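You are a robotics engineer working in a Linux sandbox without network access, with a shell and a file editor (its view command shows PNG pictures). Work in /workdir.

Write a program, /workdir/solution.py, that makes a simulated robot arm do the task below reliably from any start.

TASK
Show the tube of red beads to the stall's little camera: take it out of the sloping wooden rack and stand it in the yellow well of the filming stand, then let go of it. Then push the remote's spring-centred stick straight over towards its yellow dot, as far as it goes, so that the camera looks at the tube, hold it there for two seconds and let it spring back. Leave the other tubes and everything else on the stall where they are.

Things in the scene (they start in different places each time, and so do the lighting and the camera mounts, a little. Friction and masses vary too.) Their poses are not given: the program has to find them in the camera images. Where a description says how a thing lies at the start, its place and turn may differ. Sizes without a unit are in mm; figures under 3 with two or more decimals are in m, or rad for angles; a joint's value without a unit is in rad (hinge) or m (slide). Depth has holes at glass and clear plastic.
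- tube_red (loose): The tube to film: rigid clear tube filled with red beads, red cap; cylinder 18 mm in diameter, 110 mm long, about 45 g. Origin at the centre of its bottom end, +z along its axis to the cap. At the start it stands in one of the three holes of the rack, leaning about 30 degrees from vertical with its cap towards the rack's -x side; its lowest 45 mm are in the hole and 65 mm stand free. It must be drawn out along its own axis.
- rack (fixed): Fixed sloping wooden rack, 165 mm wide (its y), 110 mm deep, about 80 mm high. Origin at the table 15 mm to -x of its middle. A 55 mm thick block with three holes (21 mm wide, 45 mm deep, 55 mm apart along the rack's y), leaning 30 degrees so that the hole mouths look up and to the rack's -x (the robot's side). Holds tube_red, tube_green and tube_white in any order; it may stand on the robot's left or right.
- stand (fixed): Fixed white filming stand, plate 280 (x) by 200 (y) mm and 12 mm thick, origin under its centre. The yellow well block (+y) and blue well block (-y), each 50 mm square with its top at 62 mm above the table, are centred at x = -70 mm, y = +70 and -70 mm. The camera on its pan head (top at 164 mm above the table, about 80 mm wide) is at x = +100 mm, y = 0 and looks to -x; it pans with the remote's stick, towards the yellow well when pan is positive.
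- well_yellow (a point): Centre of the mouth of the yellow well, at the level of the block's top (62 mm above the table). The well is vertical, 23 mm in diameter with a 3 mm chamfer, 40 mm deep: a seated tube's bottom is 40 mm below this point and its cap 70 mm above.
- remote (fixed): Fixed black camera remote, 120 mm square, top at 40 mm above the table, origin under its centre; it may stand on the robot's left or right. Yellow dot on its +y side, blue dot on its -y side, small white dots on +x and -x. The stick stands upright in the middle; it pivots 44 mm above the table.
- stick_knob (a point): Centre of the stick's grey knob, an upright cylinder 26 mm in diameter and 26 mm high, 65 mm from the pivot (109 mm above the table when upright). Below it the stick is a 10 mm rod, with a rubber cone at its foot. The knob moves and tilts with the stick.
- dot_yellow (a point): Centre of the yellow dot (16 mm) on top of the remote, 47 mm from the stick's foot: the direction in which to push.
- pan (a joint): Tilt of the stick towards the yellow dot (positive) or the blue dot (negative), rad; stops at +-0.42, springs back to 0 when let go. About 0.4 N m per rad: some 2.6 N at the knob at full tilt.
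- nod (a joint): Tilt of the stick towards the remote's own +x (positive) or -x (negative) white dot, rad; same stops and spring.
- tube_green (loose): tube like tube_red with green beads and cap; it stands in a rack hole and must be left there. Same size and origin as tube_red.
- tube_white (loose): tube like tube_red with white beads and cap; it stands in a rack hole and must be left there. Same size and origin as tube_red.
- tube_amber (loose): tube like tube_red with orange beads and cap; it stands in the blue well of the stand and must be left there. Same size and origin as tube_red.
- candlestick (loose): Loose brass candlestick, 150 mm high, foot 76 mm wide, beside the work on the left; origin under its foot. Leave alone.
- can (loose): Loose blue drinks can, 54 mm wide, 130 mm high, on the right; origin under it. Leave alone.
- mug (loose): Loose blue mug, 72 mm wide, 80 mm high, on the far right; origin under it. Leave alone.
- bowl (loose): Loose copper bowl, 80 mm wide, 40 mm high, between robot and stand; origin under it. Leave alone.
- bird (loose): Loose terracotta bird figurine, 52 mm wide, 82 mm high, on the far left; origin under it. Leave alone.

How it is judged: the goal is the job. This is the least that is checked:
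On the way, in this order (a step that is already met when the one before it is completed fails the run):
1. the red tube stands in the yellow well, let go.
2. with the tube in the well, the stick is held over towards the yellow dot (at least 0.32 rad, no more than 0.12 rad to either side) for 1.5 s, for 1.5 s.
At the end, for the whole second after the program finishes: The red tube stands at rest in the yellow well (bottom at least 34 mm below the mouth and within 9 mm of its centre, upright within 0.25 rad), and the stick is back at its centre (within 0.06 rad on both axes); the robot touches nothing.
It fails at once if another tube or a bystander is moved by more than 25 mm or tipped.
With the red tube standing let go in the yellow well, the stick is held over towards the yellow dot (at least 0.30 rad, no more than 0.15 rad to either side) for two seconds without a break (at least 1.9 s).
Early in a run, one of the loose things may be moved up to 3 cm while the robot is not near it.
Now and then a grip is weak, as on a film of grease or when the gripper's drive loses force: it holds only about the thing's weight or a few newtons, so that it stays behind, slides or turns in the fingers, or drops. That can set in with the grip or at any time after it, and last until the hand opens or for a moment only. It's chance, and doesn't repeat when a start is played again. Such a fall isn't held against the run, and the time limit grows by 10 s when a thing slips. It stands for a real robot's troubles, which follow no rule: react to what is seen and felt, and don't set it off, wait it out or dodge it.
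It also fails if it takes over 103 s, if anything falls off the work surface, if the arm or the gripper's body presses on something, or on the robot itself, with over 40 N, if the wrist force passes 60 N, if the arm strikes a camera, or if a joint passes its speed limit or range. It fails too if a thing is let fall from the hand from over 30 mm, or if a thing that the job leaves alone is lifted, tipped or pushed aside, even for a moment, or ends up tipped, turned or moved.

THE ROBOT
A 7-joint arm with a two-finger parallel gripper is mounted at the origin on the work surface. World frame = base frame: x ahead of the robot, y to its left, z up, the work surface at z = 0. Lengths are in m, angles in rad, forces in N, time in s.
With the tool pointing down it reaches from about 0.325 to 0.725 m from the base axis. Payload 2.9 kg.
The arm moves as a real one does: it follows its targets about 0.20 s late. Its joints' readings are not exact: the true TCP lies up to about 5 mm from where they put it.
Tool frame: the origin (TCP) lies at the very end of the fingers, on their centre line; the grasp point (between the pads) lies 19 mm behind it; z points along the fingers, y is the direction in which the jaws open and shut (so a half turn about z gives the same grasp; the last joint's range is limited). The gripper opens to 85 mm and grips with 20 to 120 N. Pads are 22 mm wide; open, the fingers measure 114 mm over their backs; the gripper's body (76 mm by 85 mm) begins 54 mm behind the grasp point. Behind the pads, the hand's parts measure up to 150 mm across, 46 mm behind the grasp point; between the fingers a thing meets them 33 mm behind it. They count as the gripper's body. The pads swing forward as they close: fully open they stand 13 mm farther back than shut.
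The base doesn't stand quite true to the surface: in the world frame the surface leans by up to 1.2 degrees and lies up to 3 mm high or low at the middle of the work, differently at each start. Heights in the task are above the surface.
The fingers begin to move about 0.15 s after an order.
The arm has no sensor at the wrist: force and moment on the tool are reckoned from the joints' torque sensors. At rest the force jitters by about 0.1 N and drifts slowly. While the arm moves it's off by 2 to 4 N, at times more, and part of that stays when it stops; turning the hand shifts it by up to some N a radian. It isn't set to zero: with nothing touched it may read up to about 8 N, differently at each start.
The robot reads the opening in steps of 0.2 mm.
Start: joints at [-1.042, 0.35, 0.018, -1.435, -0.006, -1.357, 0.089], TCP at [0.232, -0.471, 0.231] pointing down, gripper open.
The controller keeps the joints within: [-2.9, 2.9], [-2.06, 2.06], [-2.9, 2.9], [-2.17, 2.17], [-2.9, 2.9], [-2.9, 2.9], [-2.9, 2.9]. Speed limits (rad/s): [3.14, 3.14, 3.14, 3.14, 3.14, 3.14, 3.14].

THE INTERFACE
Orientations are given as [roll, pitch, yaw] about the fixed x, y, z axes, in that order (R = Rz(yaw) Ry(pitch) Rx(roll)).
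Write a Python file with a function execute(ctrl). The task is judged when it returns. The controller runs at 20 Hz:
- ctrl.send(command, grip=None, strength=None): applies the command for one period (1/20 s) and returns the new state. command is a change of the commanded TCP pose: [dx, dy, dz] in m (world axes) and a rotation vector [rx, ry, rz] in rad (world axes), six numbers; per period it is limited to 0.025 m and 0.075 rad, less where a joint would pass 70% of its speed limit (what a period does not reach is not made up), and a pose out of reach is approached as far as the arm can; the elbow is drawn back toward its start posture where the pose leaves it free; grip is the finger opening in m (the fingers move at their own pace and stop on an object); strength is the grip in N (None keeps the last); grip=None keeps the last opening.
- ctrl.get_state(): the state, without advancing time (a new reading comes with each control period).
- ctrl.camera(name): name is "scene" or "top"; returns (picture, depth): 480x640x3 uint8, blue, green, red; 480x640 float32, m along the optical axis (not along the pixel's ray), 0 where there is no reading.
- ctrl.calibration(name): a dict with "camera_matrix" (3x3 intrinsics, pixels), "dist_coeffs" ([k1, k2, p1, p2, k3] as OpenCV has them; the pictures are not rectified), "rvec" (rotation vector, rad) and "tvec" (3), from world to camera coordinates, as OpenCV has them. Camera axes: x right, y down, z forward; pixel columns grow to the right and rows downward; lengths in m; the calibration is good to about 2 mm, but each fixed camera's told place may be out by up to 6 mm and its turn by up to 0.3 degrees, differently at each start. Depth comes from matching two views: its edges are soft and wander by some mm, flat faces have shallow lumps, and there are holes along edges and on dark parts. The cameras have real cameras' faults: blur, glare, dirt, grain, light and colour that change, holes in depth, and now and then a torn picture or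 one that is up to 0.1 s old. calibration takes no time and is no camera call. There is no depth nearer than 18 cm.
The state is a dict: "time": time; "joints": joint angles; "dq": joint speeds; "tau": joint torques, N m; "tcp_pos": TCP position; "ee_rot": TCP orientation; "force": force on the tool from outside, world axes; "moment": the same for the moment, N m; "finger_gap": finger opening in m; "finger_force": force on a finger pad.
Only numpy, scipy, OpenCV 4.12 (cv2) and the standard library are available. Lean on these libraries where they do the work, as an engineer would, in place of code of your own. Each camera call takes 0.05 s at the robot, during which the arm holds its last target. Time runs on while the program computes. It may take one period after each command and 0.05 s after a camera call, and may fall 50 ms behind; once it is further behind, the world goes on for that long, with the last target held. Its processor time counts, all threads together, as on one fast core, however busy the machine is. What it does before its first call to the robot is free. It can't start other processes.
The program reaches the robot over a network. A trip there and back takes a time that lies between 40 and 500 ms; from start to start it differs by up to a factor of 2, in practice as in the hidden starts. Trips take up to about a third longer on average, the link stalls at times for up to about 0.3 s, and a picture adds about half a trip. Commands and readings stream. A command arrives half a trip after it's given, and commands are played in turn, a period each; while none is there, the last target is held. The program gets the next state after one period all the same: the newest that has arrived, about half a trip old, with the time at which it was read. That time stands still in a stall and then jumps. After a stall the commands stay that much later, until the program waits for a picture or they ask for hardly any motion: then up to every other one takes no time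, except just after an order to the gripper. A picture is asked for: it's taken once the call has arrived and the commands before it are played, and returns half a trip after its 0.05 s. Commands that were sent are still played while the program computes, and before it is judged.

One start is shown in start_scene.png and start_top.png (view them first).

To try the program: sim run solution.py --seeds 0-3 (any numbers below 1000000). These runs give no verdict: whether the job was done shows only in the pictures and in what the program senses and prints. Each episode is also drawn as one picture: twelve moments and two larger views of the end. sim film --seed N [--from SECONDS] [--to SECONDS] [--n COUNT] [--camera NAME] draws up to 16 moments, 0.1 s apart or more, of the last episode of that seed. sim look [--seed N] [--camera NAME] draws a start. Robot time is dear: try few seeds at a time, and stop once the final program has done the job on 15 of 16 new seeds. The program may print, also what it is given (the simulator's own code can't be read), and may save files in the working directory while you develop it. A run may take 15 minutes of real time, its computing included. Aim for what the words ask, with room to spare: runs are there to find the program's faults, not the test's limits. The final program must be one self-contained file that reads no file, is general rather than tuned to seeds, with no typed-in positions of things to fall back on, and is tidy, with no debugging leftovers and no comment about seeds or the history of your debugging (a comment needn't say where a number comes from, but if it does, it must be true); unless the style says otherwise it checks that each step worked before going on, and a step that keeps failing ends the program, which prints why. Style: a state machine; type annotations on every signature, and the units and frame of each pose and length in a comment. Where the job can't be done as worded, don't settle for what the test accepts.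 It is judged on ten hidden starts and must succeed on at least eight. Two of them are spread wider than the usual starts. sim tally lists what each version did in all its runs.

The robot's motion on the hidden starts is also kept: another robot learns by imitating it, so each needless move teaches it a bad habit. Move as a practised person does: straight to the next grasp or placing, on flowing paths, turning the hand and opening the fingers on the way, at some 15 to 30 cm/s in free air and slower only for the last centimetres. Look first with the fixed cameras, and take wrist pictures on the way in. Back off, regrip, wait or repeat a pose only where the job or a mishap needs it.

View /workdir/start_scene.png

View /workdir/start_top.png

```bash
cd /workdir; ls -la; sim --help; sim run --help; sim look --help; sim film --help; nproc; python3 -V; python3 -c "import matplotlib; print(matplotlib.__version__)"
```

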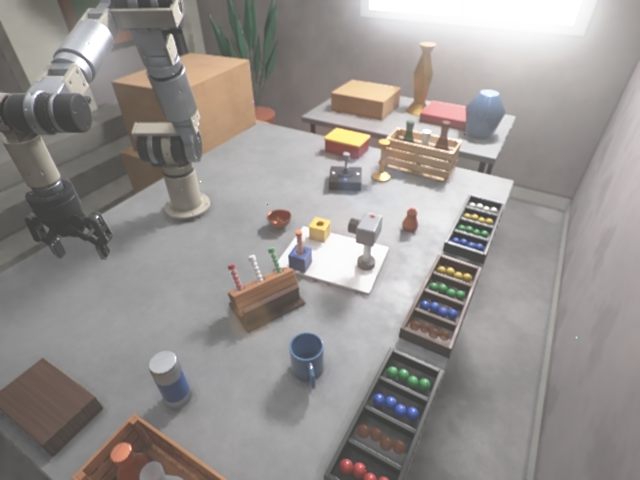

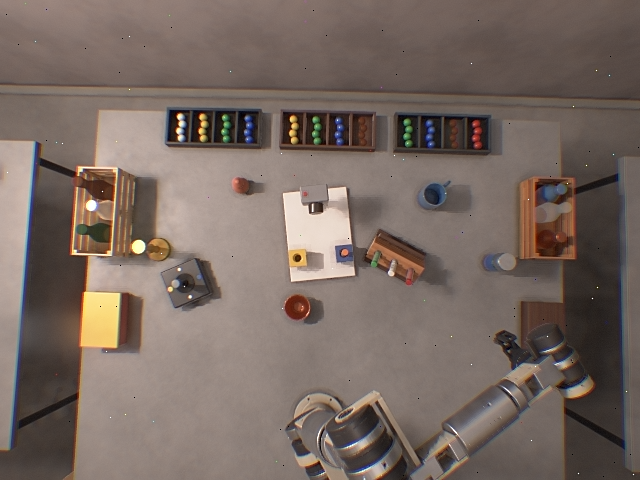

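```text
total 696
drwxr-xr-x  3 agent agent   4096 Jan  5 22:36 .
drwxr-xr-x 23 root  root    4096 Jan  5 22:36 ..
drwxr-xr-x  2 agent agent   4096 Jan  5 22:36 pics
-rw-r--r--  1 agent agent 315093 Jan  1  1970 start_scene.png
-rw-r--r--  1 agent agent 383225 Jan  1  1970 start_top.png
usage: sim [-h] {run,look,film,tally} ...

positional arguments:
  {run,look,film,tally}

options:
  -h, --help            show this help message and exit
usage: sim run [-h] [--seeds SEEDS] [--film] program

positional arguments:
  program

options:
  -h, --help     show this help message and exit
  --seeds SEEDS
  --film
usage: sim look [-h] [--seed SEED] [--camera CAMERA]

options:
  -h, --help       show this help message and exit
  --seed SEED
  --camera CAMERA
usage: sim film [-h] [--seed SEED] [--from START] [--to STOP] [--n N]
                [--camera CAMERA]

options:
  -h, --help       show this help message and exit
  --seed SEED
  --from START
  --to STOP
  --n N
  --camera CAMERA
4
Python 3.13.15
Traceback (most recent call last):
  File "<string>", line 1, in <module>
    import matplotlib; print(matplotlib.__version__)
    ^^^^^^^^^^^^^^^^^
ModuleNotFoundError: No module named 'matplotlib'
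```

```bash
cd /workdir; mkdir -p data; cat > cap.py <<'E'
import numpy as np, pickle, time, os
def execute(ctrl):
    d={'cal':{n:ctrl.calibration(n) for n in('scene','top')},'st':ctrl.get_state(),'scene':[],'top':[]}
    for i in range(4):
        for n in('scene','top'):
            d[n].append(ctrl.camera(n)); 
    print(ctrl.get_state()['time'])
    k=len(os.listdir('data'))
    name='data/c%d.pkl'%time.time_ns()
    pickle.dump(d,open(name,'wb')); print(name)
    if k==0: print(d['cal'],d['st'])
E
time sim run cap.py --seeds 0-7; ls data pics; python3 -c "import cv2,scipy;print(cv2.__version__)"
```

```text
seed 0: ran (4.52 s)
  peaks (forces smoothed over 0.04 s; joint_speed as a share of its limit): {'wrist_N': 0.16, 'joint_speed': 0.0}
  printed:
    3.0917
    data/c1799188637788631291.pkl
seed 1: ran (4.32 s)
  peaks (forces smoothed over 0.04 s; joint_speed as a share of its limit): {'wrist_N': 0.32, 'joint_speed': 0.0}
  printed:
    2.9167
    data/c1799188636370546070.pkl
seed 2: ran (3.9 s)
  peaks (forces smoothed over 0.04 s; joint_speed as a share of its limit): {'wrist_N': 0.88, 'joint_speed': 0.0}
  printed:
    2.5
    data/c1799188636345147734.pkl
seed 3: ran (4.19 s)
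  peaks (forces smoothed over 0.04 s; joint_speed as a share of its limit): {'wrist_N': 0.44, 'joint_speed': 0.01}
  printed:
    2.7833
    data/c1799188635542323129.pkl
    {'scene': {'camera_matrix': array([[391.42,   0.  , 319.06],
           [  0.  , 390.97, 238.53],
           [  0.  ,   0.  ,   1.  ]]), 'dist_coeffs': array([-0.05472,  0.0615 ,  0.0004 ,  0.00075, -0.02051]), 'rvec': array([ 2.2139269 ,  0.60179746, -0.25511284]), 'tvec': array([-0.4568499 , -0.13714109,  1.35552125])}, 'top': {'camera_matrix': array([[432.11333333,   0.        , 324.15333333],
           [  0.        , 431.56666667, 239.78666667],
           [  0.        ,   0.        ,   1.        ]]), 'dist_coeffs': array([-0.0562 ,  0.06441,  0.0006 ,  0.00081, -0.02084]), 'rvec': array([ 2.20505376, -2.15454471,  0.05916225]), 'tvec': array([-0.0068956 ,  0.52391042,  1.31706053])}} {'time': 0.0, 'joints': array([-1.03831465e+00,  3.49800244e-01,  2.22052731e-02, -1.43474856e+00,
           -1.16629708e-03, -1.35576751e+00,  9.12255950e-02]), 'dq': array([-0.00090772,  0.00061123, -0.0006246 ,  0.00056893, -0.00463958,
           -0.00029451, -0.00038824]), 'tau': array([ -1.39253404, -34.31899696,  -2.50341739,  16.4039155 ,
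            -1.32906353,  -0.08940637,   0.10552105]), 'tcp_pos': array([ 0.23732996, -0.46885655,  0.23076378]), 'ee_rot': array([-3.13502626e+00, -7.62563304e-04, -1.10841373e+00]), 'force': array([1.387069  , 0.87341875, 1.84640874]), 'moment': array([-0.01983283, -0.11348787,  0.05893287]), 'finger_force': 0.0, 'finger_gap': 0.085424}
seed 4: ran (4.03 s)
  peaks (forces smoothed over 0.04 s; joint_speed as a share of its limit): {'wrist_N': 0.28, 'joint_speed': 0.0}
  printed:
    2.6167
    data/c1799188656728760719.pkl
seed 5: ran (4.02 s)
  peaks (forces smoothed over 0.04 s; joint_speed as a share of its limit): {'wrist_N': 0.14, 'joint_speed': 0.0}
  printed:
    2.6333
    data/c1799188657002255697.pkl
seed 6: ran (4.89 s)
  peaks (forces smoothed over 0.04 s; joint_speed as a share of its limit): {'wrist_N': 0.23, 'joint_speed': 0.0}
  printed:
    3.45
    data/c1799188658006054011.pkl
seed 7: ran (5.39 s)
  peaks (forces smoothed over 0.04 s; joint_speed as a share of its limit): {'wrist_N': 0.36, 'joint_speed': 0.01}
  printed:
    3.9333
    data/c1799188661186095775.pkl
8 run
data:
c1799188635542323129.pkl
c1799188636345147734.pkl
c1799188636370546070.pkl
c1799188637788631291.pkl
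c1799188656728760719.pkl
c1799188657002255697.pkl
c1799188658006054011.pkl
c1799188661186095775.pkl

pics:
4.12.0

real	0m47.707s
user	0m0.038s
sys	0m0.016s
```

```bash
cd /workdir/data; mv c1799188637788631291.pkl s0.pkl; mv c1799188636370546070.pkl s1.pkl; mv c1799188636345147734.pkl s2.pkl; mv c1799188635542323129.pkl s3.pkl; mv c1799188656728760719.pkl s4.pkl; mv c1799188657002255697.pkl s5.pkl; mv c1799188658006054011.pkl s6.pkl; mv c1799188661186095775.pkl s7.pkl; cd ..
cat > v.py <<'E'
import pickle,cv2,numpy as np
D=[pickle.load(open(f'data/s{i}.pkl','rb')) for i in range(8)]
for n in('top','scene'):
    im=[d[n][0][0] for d in D]
    cv2.imwrite(f'pics/{n}.png',np.vstack([np.hstack(im[i:i+3]+[im[0]*0]*(3-len(im[i:i+3]))) for i in (0,3,6)]))
for d in D:
    for n in('top','scene'):
        c=d['cal'][n];R=cv2.Rodrigues(c['rvec'])[0];print(n,(-R.T@c['tvec']).round(3),R[2].round(2),end=' ')
    print()
E
python3 v.py
```

View /workdir/pics/top.png

View /workdir/pics/scene.png

```text
top [ 0.453 -0.032  1.329] [ 0.07  0.01 -1.  ] scene [ 0.941 -0.74   0.793] [-0.38  0.67 -0.64] 
top [ 0.458 -0.005  1.349] [ 0.06 -0.   -1.  ] scene [ 0.956 -0.752  0.754] [-0.39  0.69 -0.61] 
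top [ 0.442 -0.009  1.352] [ 0.08 -0.01 -1.  ] scene [ 0.957 -0.736  0.775] [-0.38  0.66 -0.64] 
top [ 0.433 -0.014  1.35 ] [ 0.07  0.01 -1.  ] scene [ 0.944 -0.745  0.787] [-0.37  0.66 -0.65] 
top [ 0.452 -0.015  1.355] [ 0.07  0.01 -1.  ] scene [ 0.966 -0.713  0.785] [-0.41  0.66 -0.63] 
top [ 0.446 -0.018  1.338] [ 0.07 -0.   -1.  ] scene [ 0.947 -0.757  0.77 ] [-0.37  0.69 -0.63] 
top [ 0.492 -0.026  1.344] [ 0.04  0.   -1.  ] scene [ 0.954 -0.74   0.785] [-0.38  0.67 -0.63] 
top [ 0.42  -0.038  1.332] [ 0.09  0.03 -1.  ] scene [ 0.928 -0.761  0.752] [-0.36  0.69 -0.62]
```

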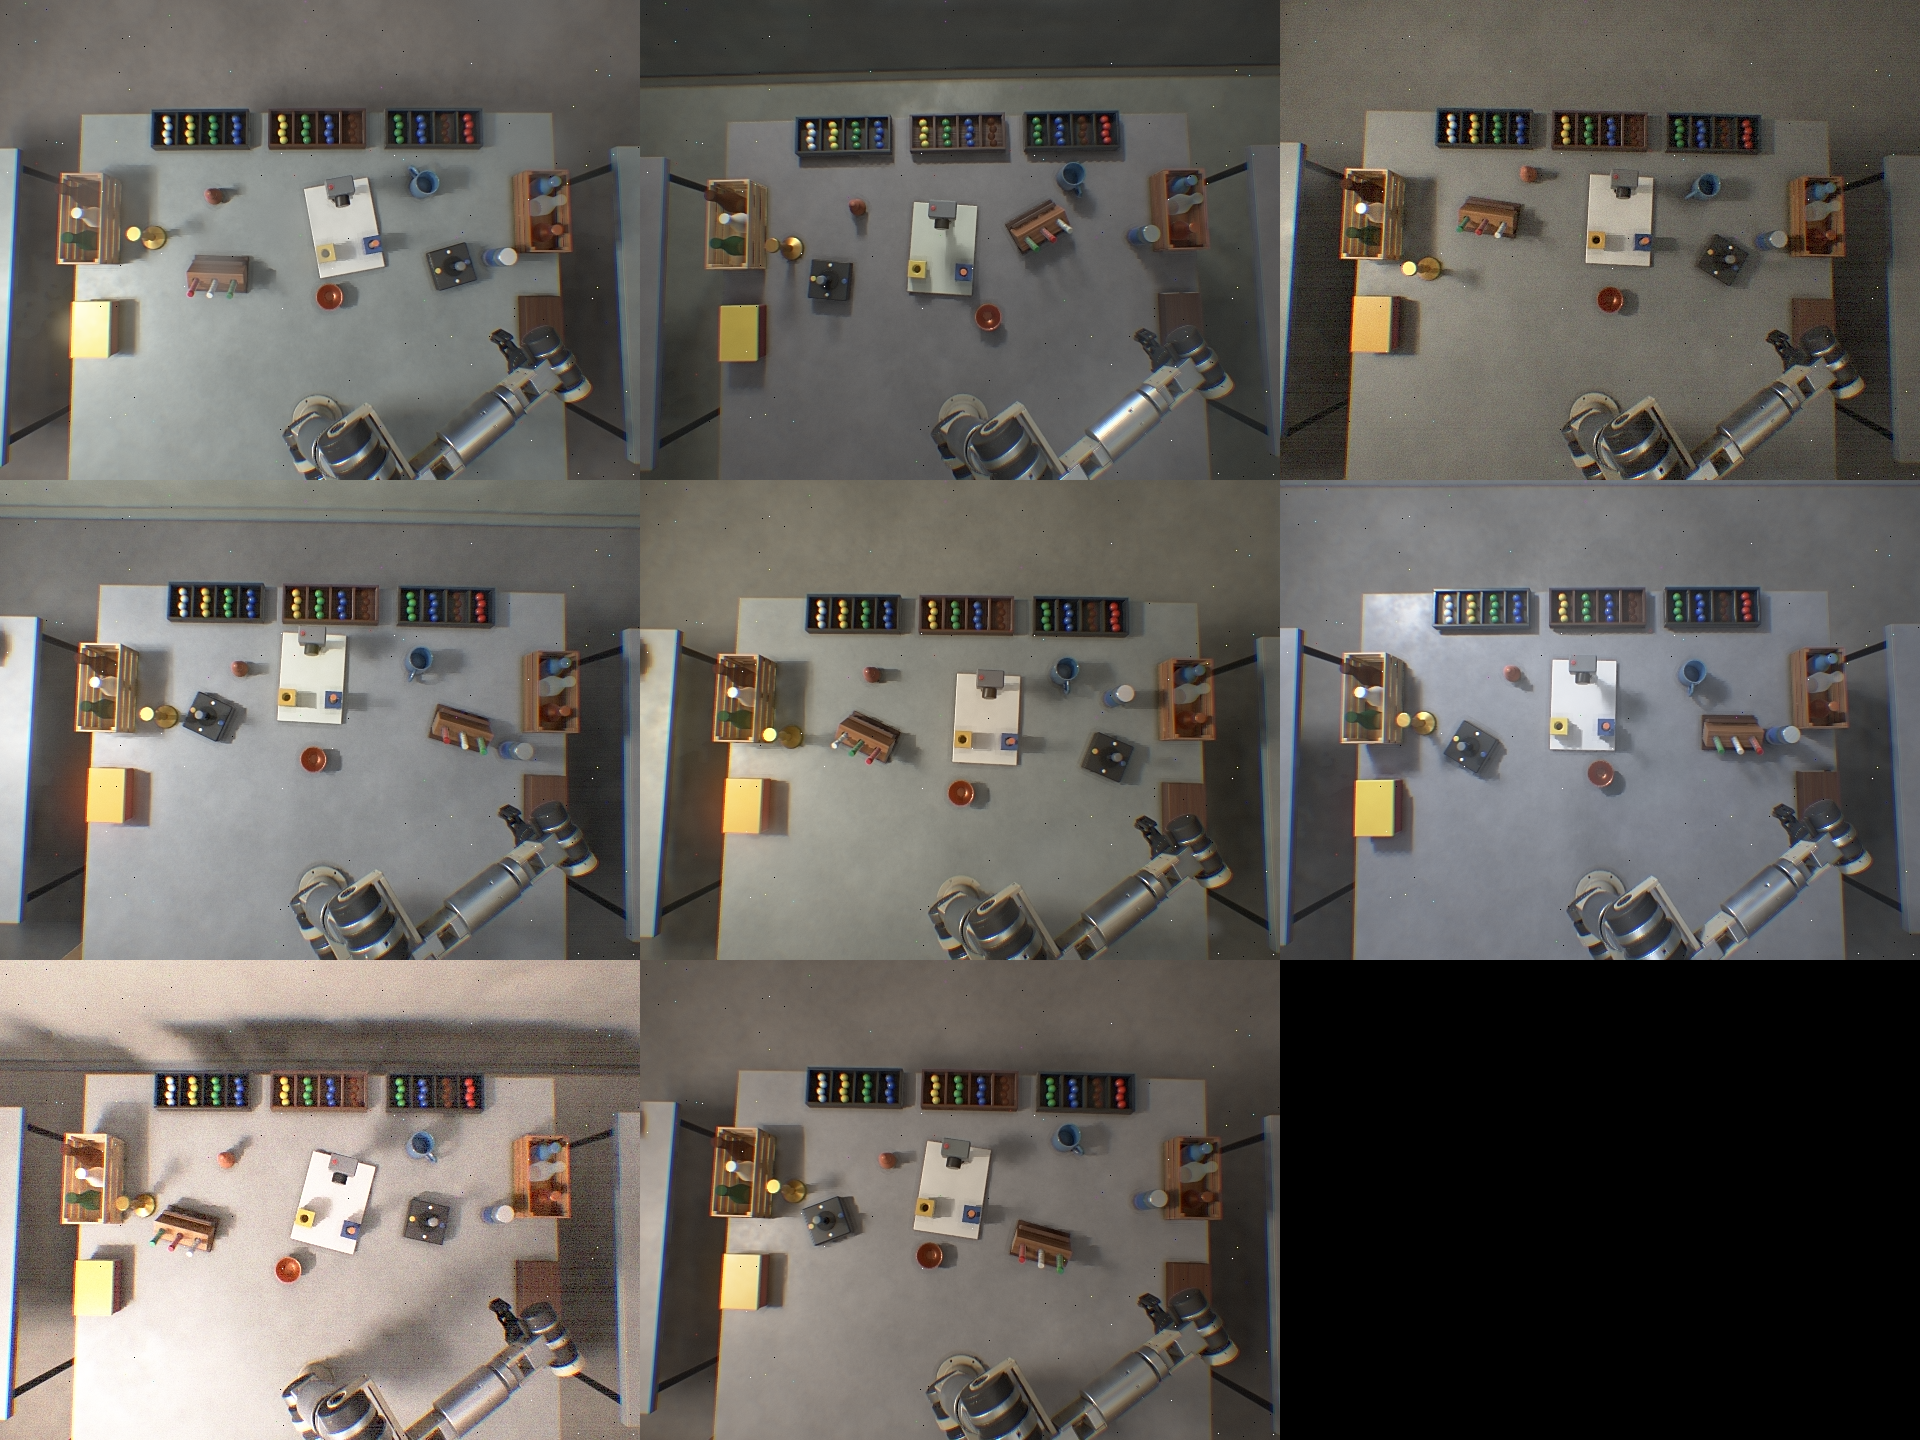

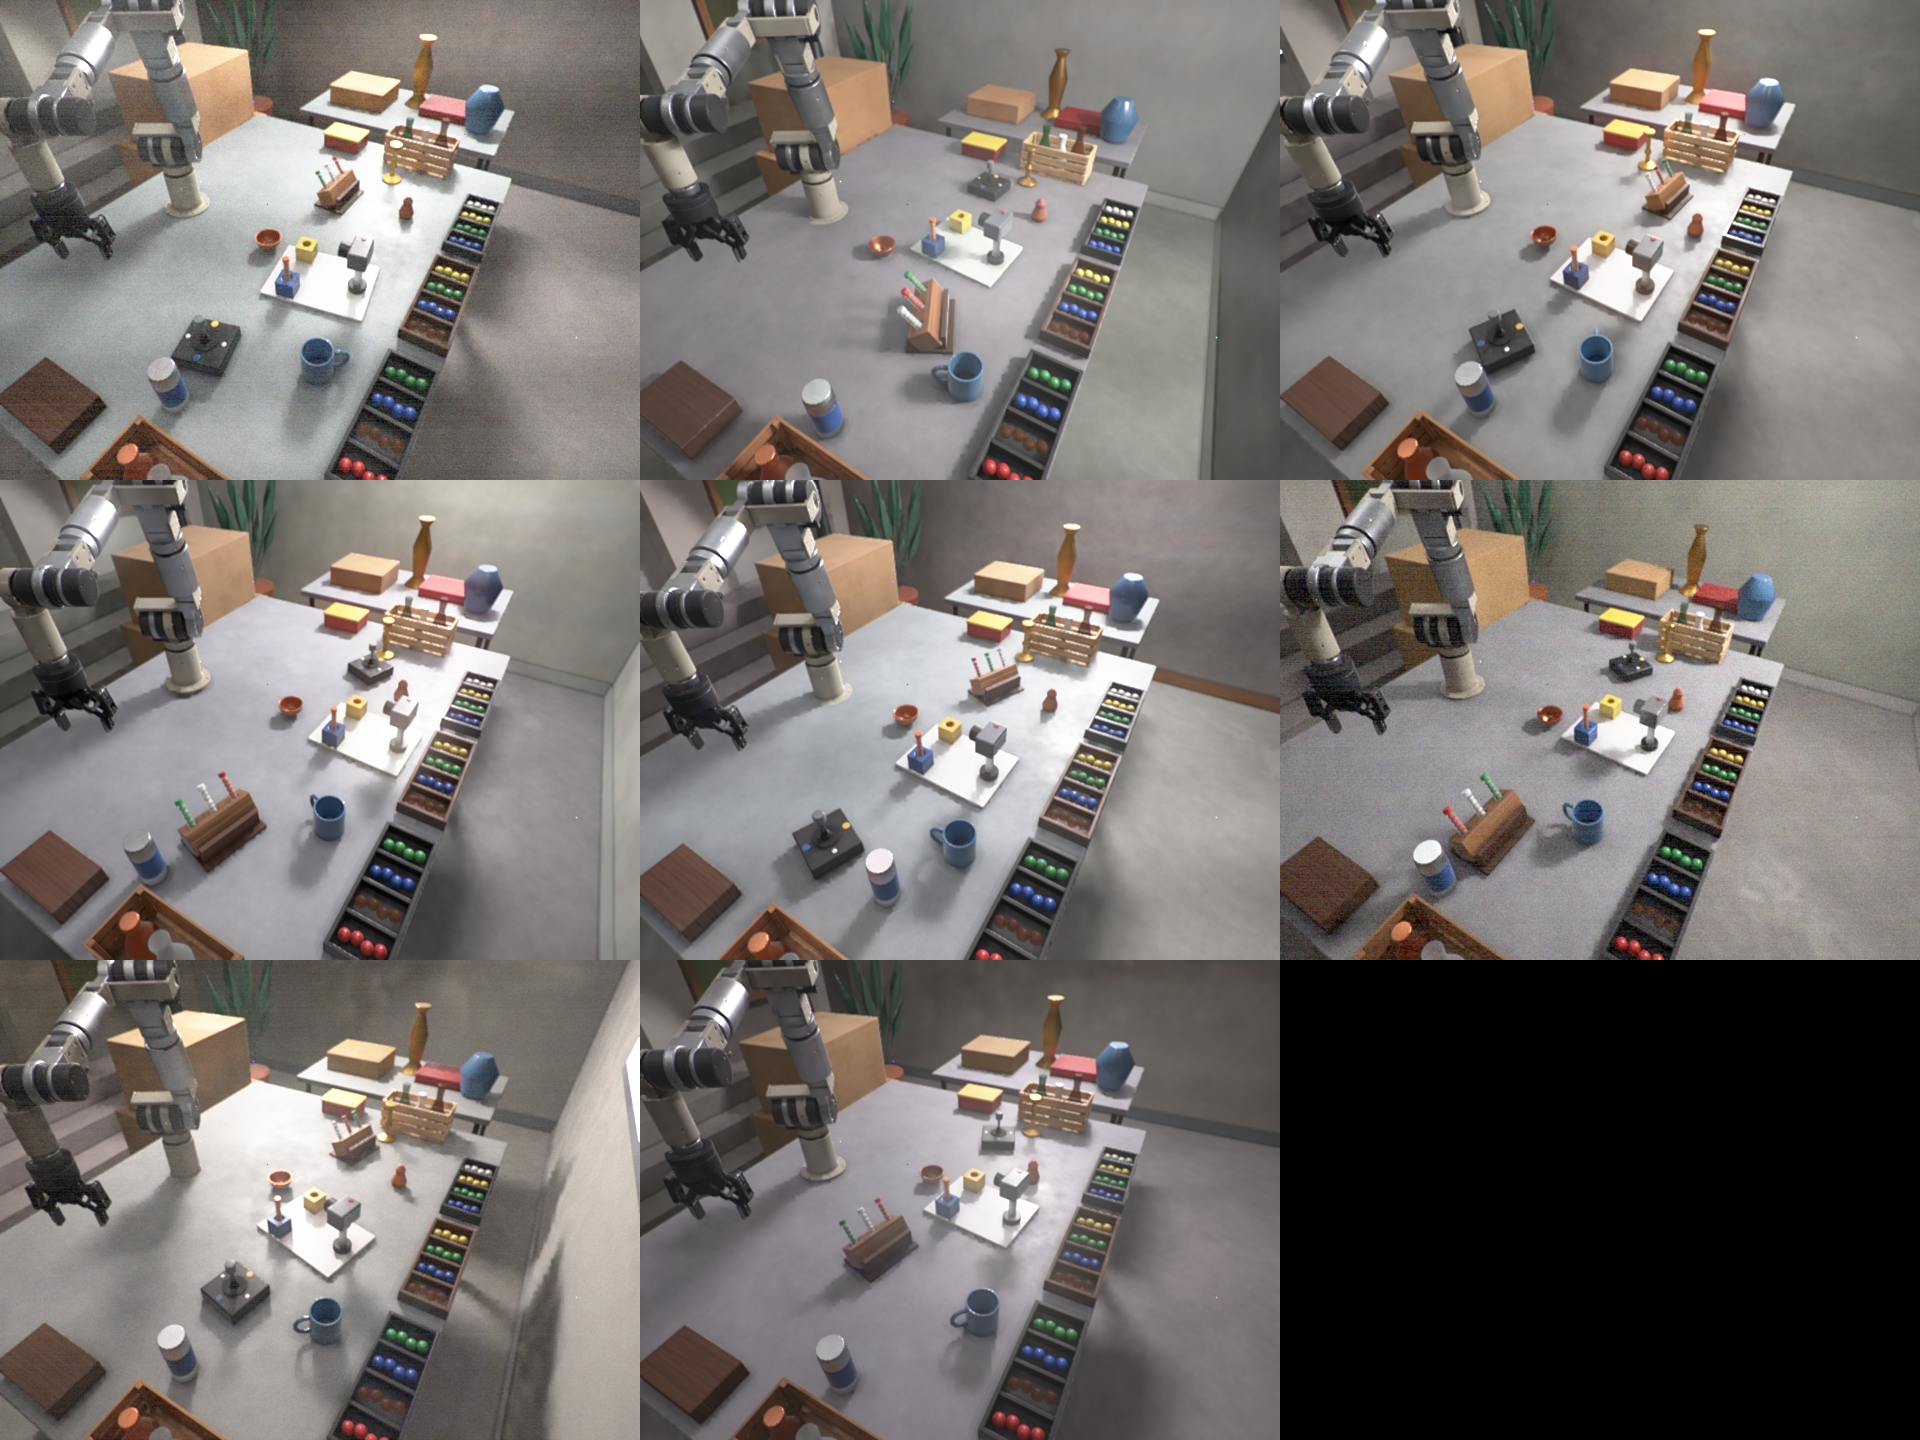

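```bash
cd /workdir; cat > u.py <<'E'
import pickle,cv2,numpy as np
def load(i): return pickle.load(open(f'data/s{i}.pkl','rb'))
def cloud(c,dep):
    R=cv2.Rodrigues(c['rvec'])[0]
    uv=np.stack(np.meshgrid(np.arange(640.),np.arange(480.)),-1).reshape(-1,1,2)
    n=cv2.undistortPoints(uv,c['camera_matrix'],c['dist_coeffs']).reshape(480,640,2)
    p=np.dstack([n,np.ones((480,640))])*dep[...,None]
    return (p-c['tvec'])@R
def plane(P,dep):
    m=(dep>0)&(abs(P[...,2])<.04)&(P[...,0]>.15)&(P[...,0]<.78)&(abs(P[...,1])<.55)
    q=P[m];k=np.ones(len(q),bool);A=np.c_[q[:,0]-.5,q[:,1],np.ones(len(q))]
    for t in(.02,.01,.006,.004,.004):
        co=np.linalg.lstsq(A[k],q[k,2],rcond=None)[0];r=q[:,2]-A@co;k=abs(r)<t
    return co,r[k].std()
E
cat > v.py <<'E'
from u import *
rows=[]
for i in range(8):
    d=load(i)
    for n in('top','scene'):
        P=cloud(d['cal'][n],d[n][0][1]);co,s=plane(P,d[n][0][1]);print(i,n,(co*1000).round(1),round(s*1000,1), 'frame noise',np.median(abs(d[n][0][1]-d[n][1][1])[200:300,200:400])*1000)
        if n=='top' and i in(0,5,6):
            h=P[...,2]-(co[0]*(P[...,0]-.5)+co[1]*P[...,1]+co[2])
            c=cv2.applyColorMap(np.clip((h+.01)/.15*255,0,255).astype('u1'),cv2.COLORMAP_TURBO);c[d[n][0][1]==0]=0
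            for a in(d[n][0][0],c): rows.append(cv2.resize(a[200:320,130:530],None,fx=4.5,fy=4.5,interpolation=cv2.INTER_NEAREST))
cv2.imwrite('pics/a.png',np.vstack(rows[:4]))
rows=[]
for i in (0,5):
    d=load(i);n='scene';P=cloud(d['cal'][n],d[n][0][1]);co,s=plane(P,d[n][0][1])
    h=P[...,2]-(co[0]*(P[...,0]-.5)+co[1]*P[...,1]+co[2])
    c=cv2.applyColorMap(np.clip((h+.01)/.15*255,0,255).astype('u1'),cv2.COLORMAP_TURBO);c[d[n][0][1]==0]=0
    rows.append(np.hstack([cv2.resize(a[140:400,130:430],None,fx=3,fy=3,interpolation=cv2.INTER_NEAREST) for a in(d[n][0][0],c)]))
cv2.imwrite('pics/b.png',np.vstack(rows))
E
python3 v.py
```

View /workdir/pics/a.png

View /workdir/pics/b.png

```text
0 top [ 0.2 12.   2.5] 2.1 frame noise 3.0655265
0 scene [-3.5 15.6  9.7] 2.0 frame noise 3.1362176
1 top [-16.5   5.2   6.3] 2.1 frame noise 3.2656193
1 scene [-16.1   1.7   2.3] 2.0 frame noise 3.2128692
2 top [ 7.7 14.1  9.5] 2.1 frame noise 3.0955076
2 scene [ 5.5 20.1  2.9] 2.0 frame noise 3.1660795
3 top [19.7  2.2  0.5] 2.1 frame noise 3.2413602
3 scene [20.3  5.3 -2.6] 1.9 frame noise 3.2799244
4 top [-13.7  -3.9  -2.5] 2.1 frame noise 3.2212138
4 scene [-13.9  -2.2   9. ] 1.9 frame noise 3.2639503
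5 top [-1.2 16.7 -1.7] 2.2 frame noise 3.0952692
5 scene [-3.6 16.3  4.8] 2.0 frame noise 3.3225417
6 top [-13.9  -1.    1.3] 2.1 frame noise 3.1995177
6 scene [-12.4   3.7   4.7] 2.0 frame noise 3.3289194
7 top [13.2 15.6  5.5] 2.1 frame noise 3.117323
7 scene [ 6.7 18.4  5.3] 2.0 frame noise 3.2325983
```

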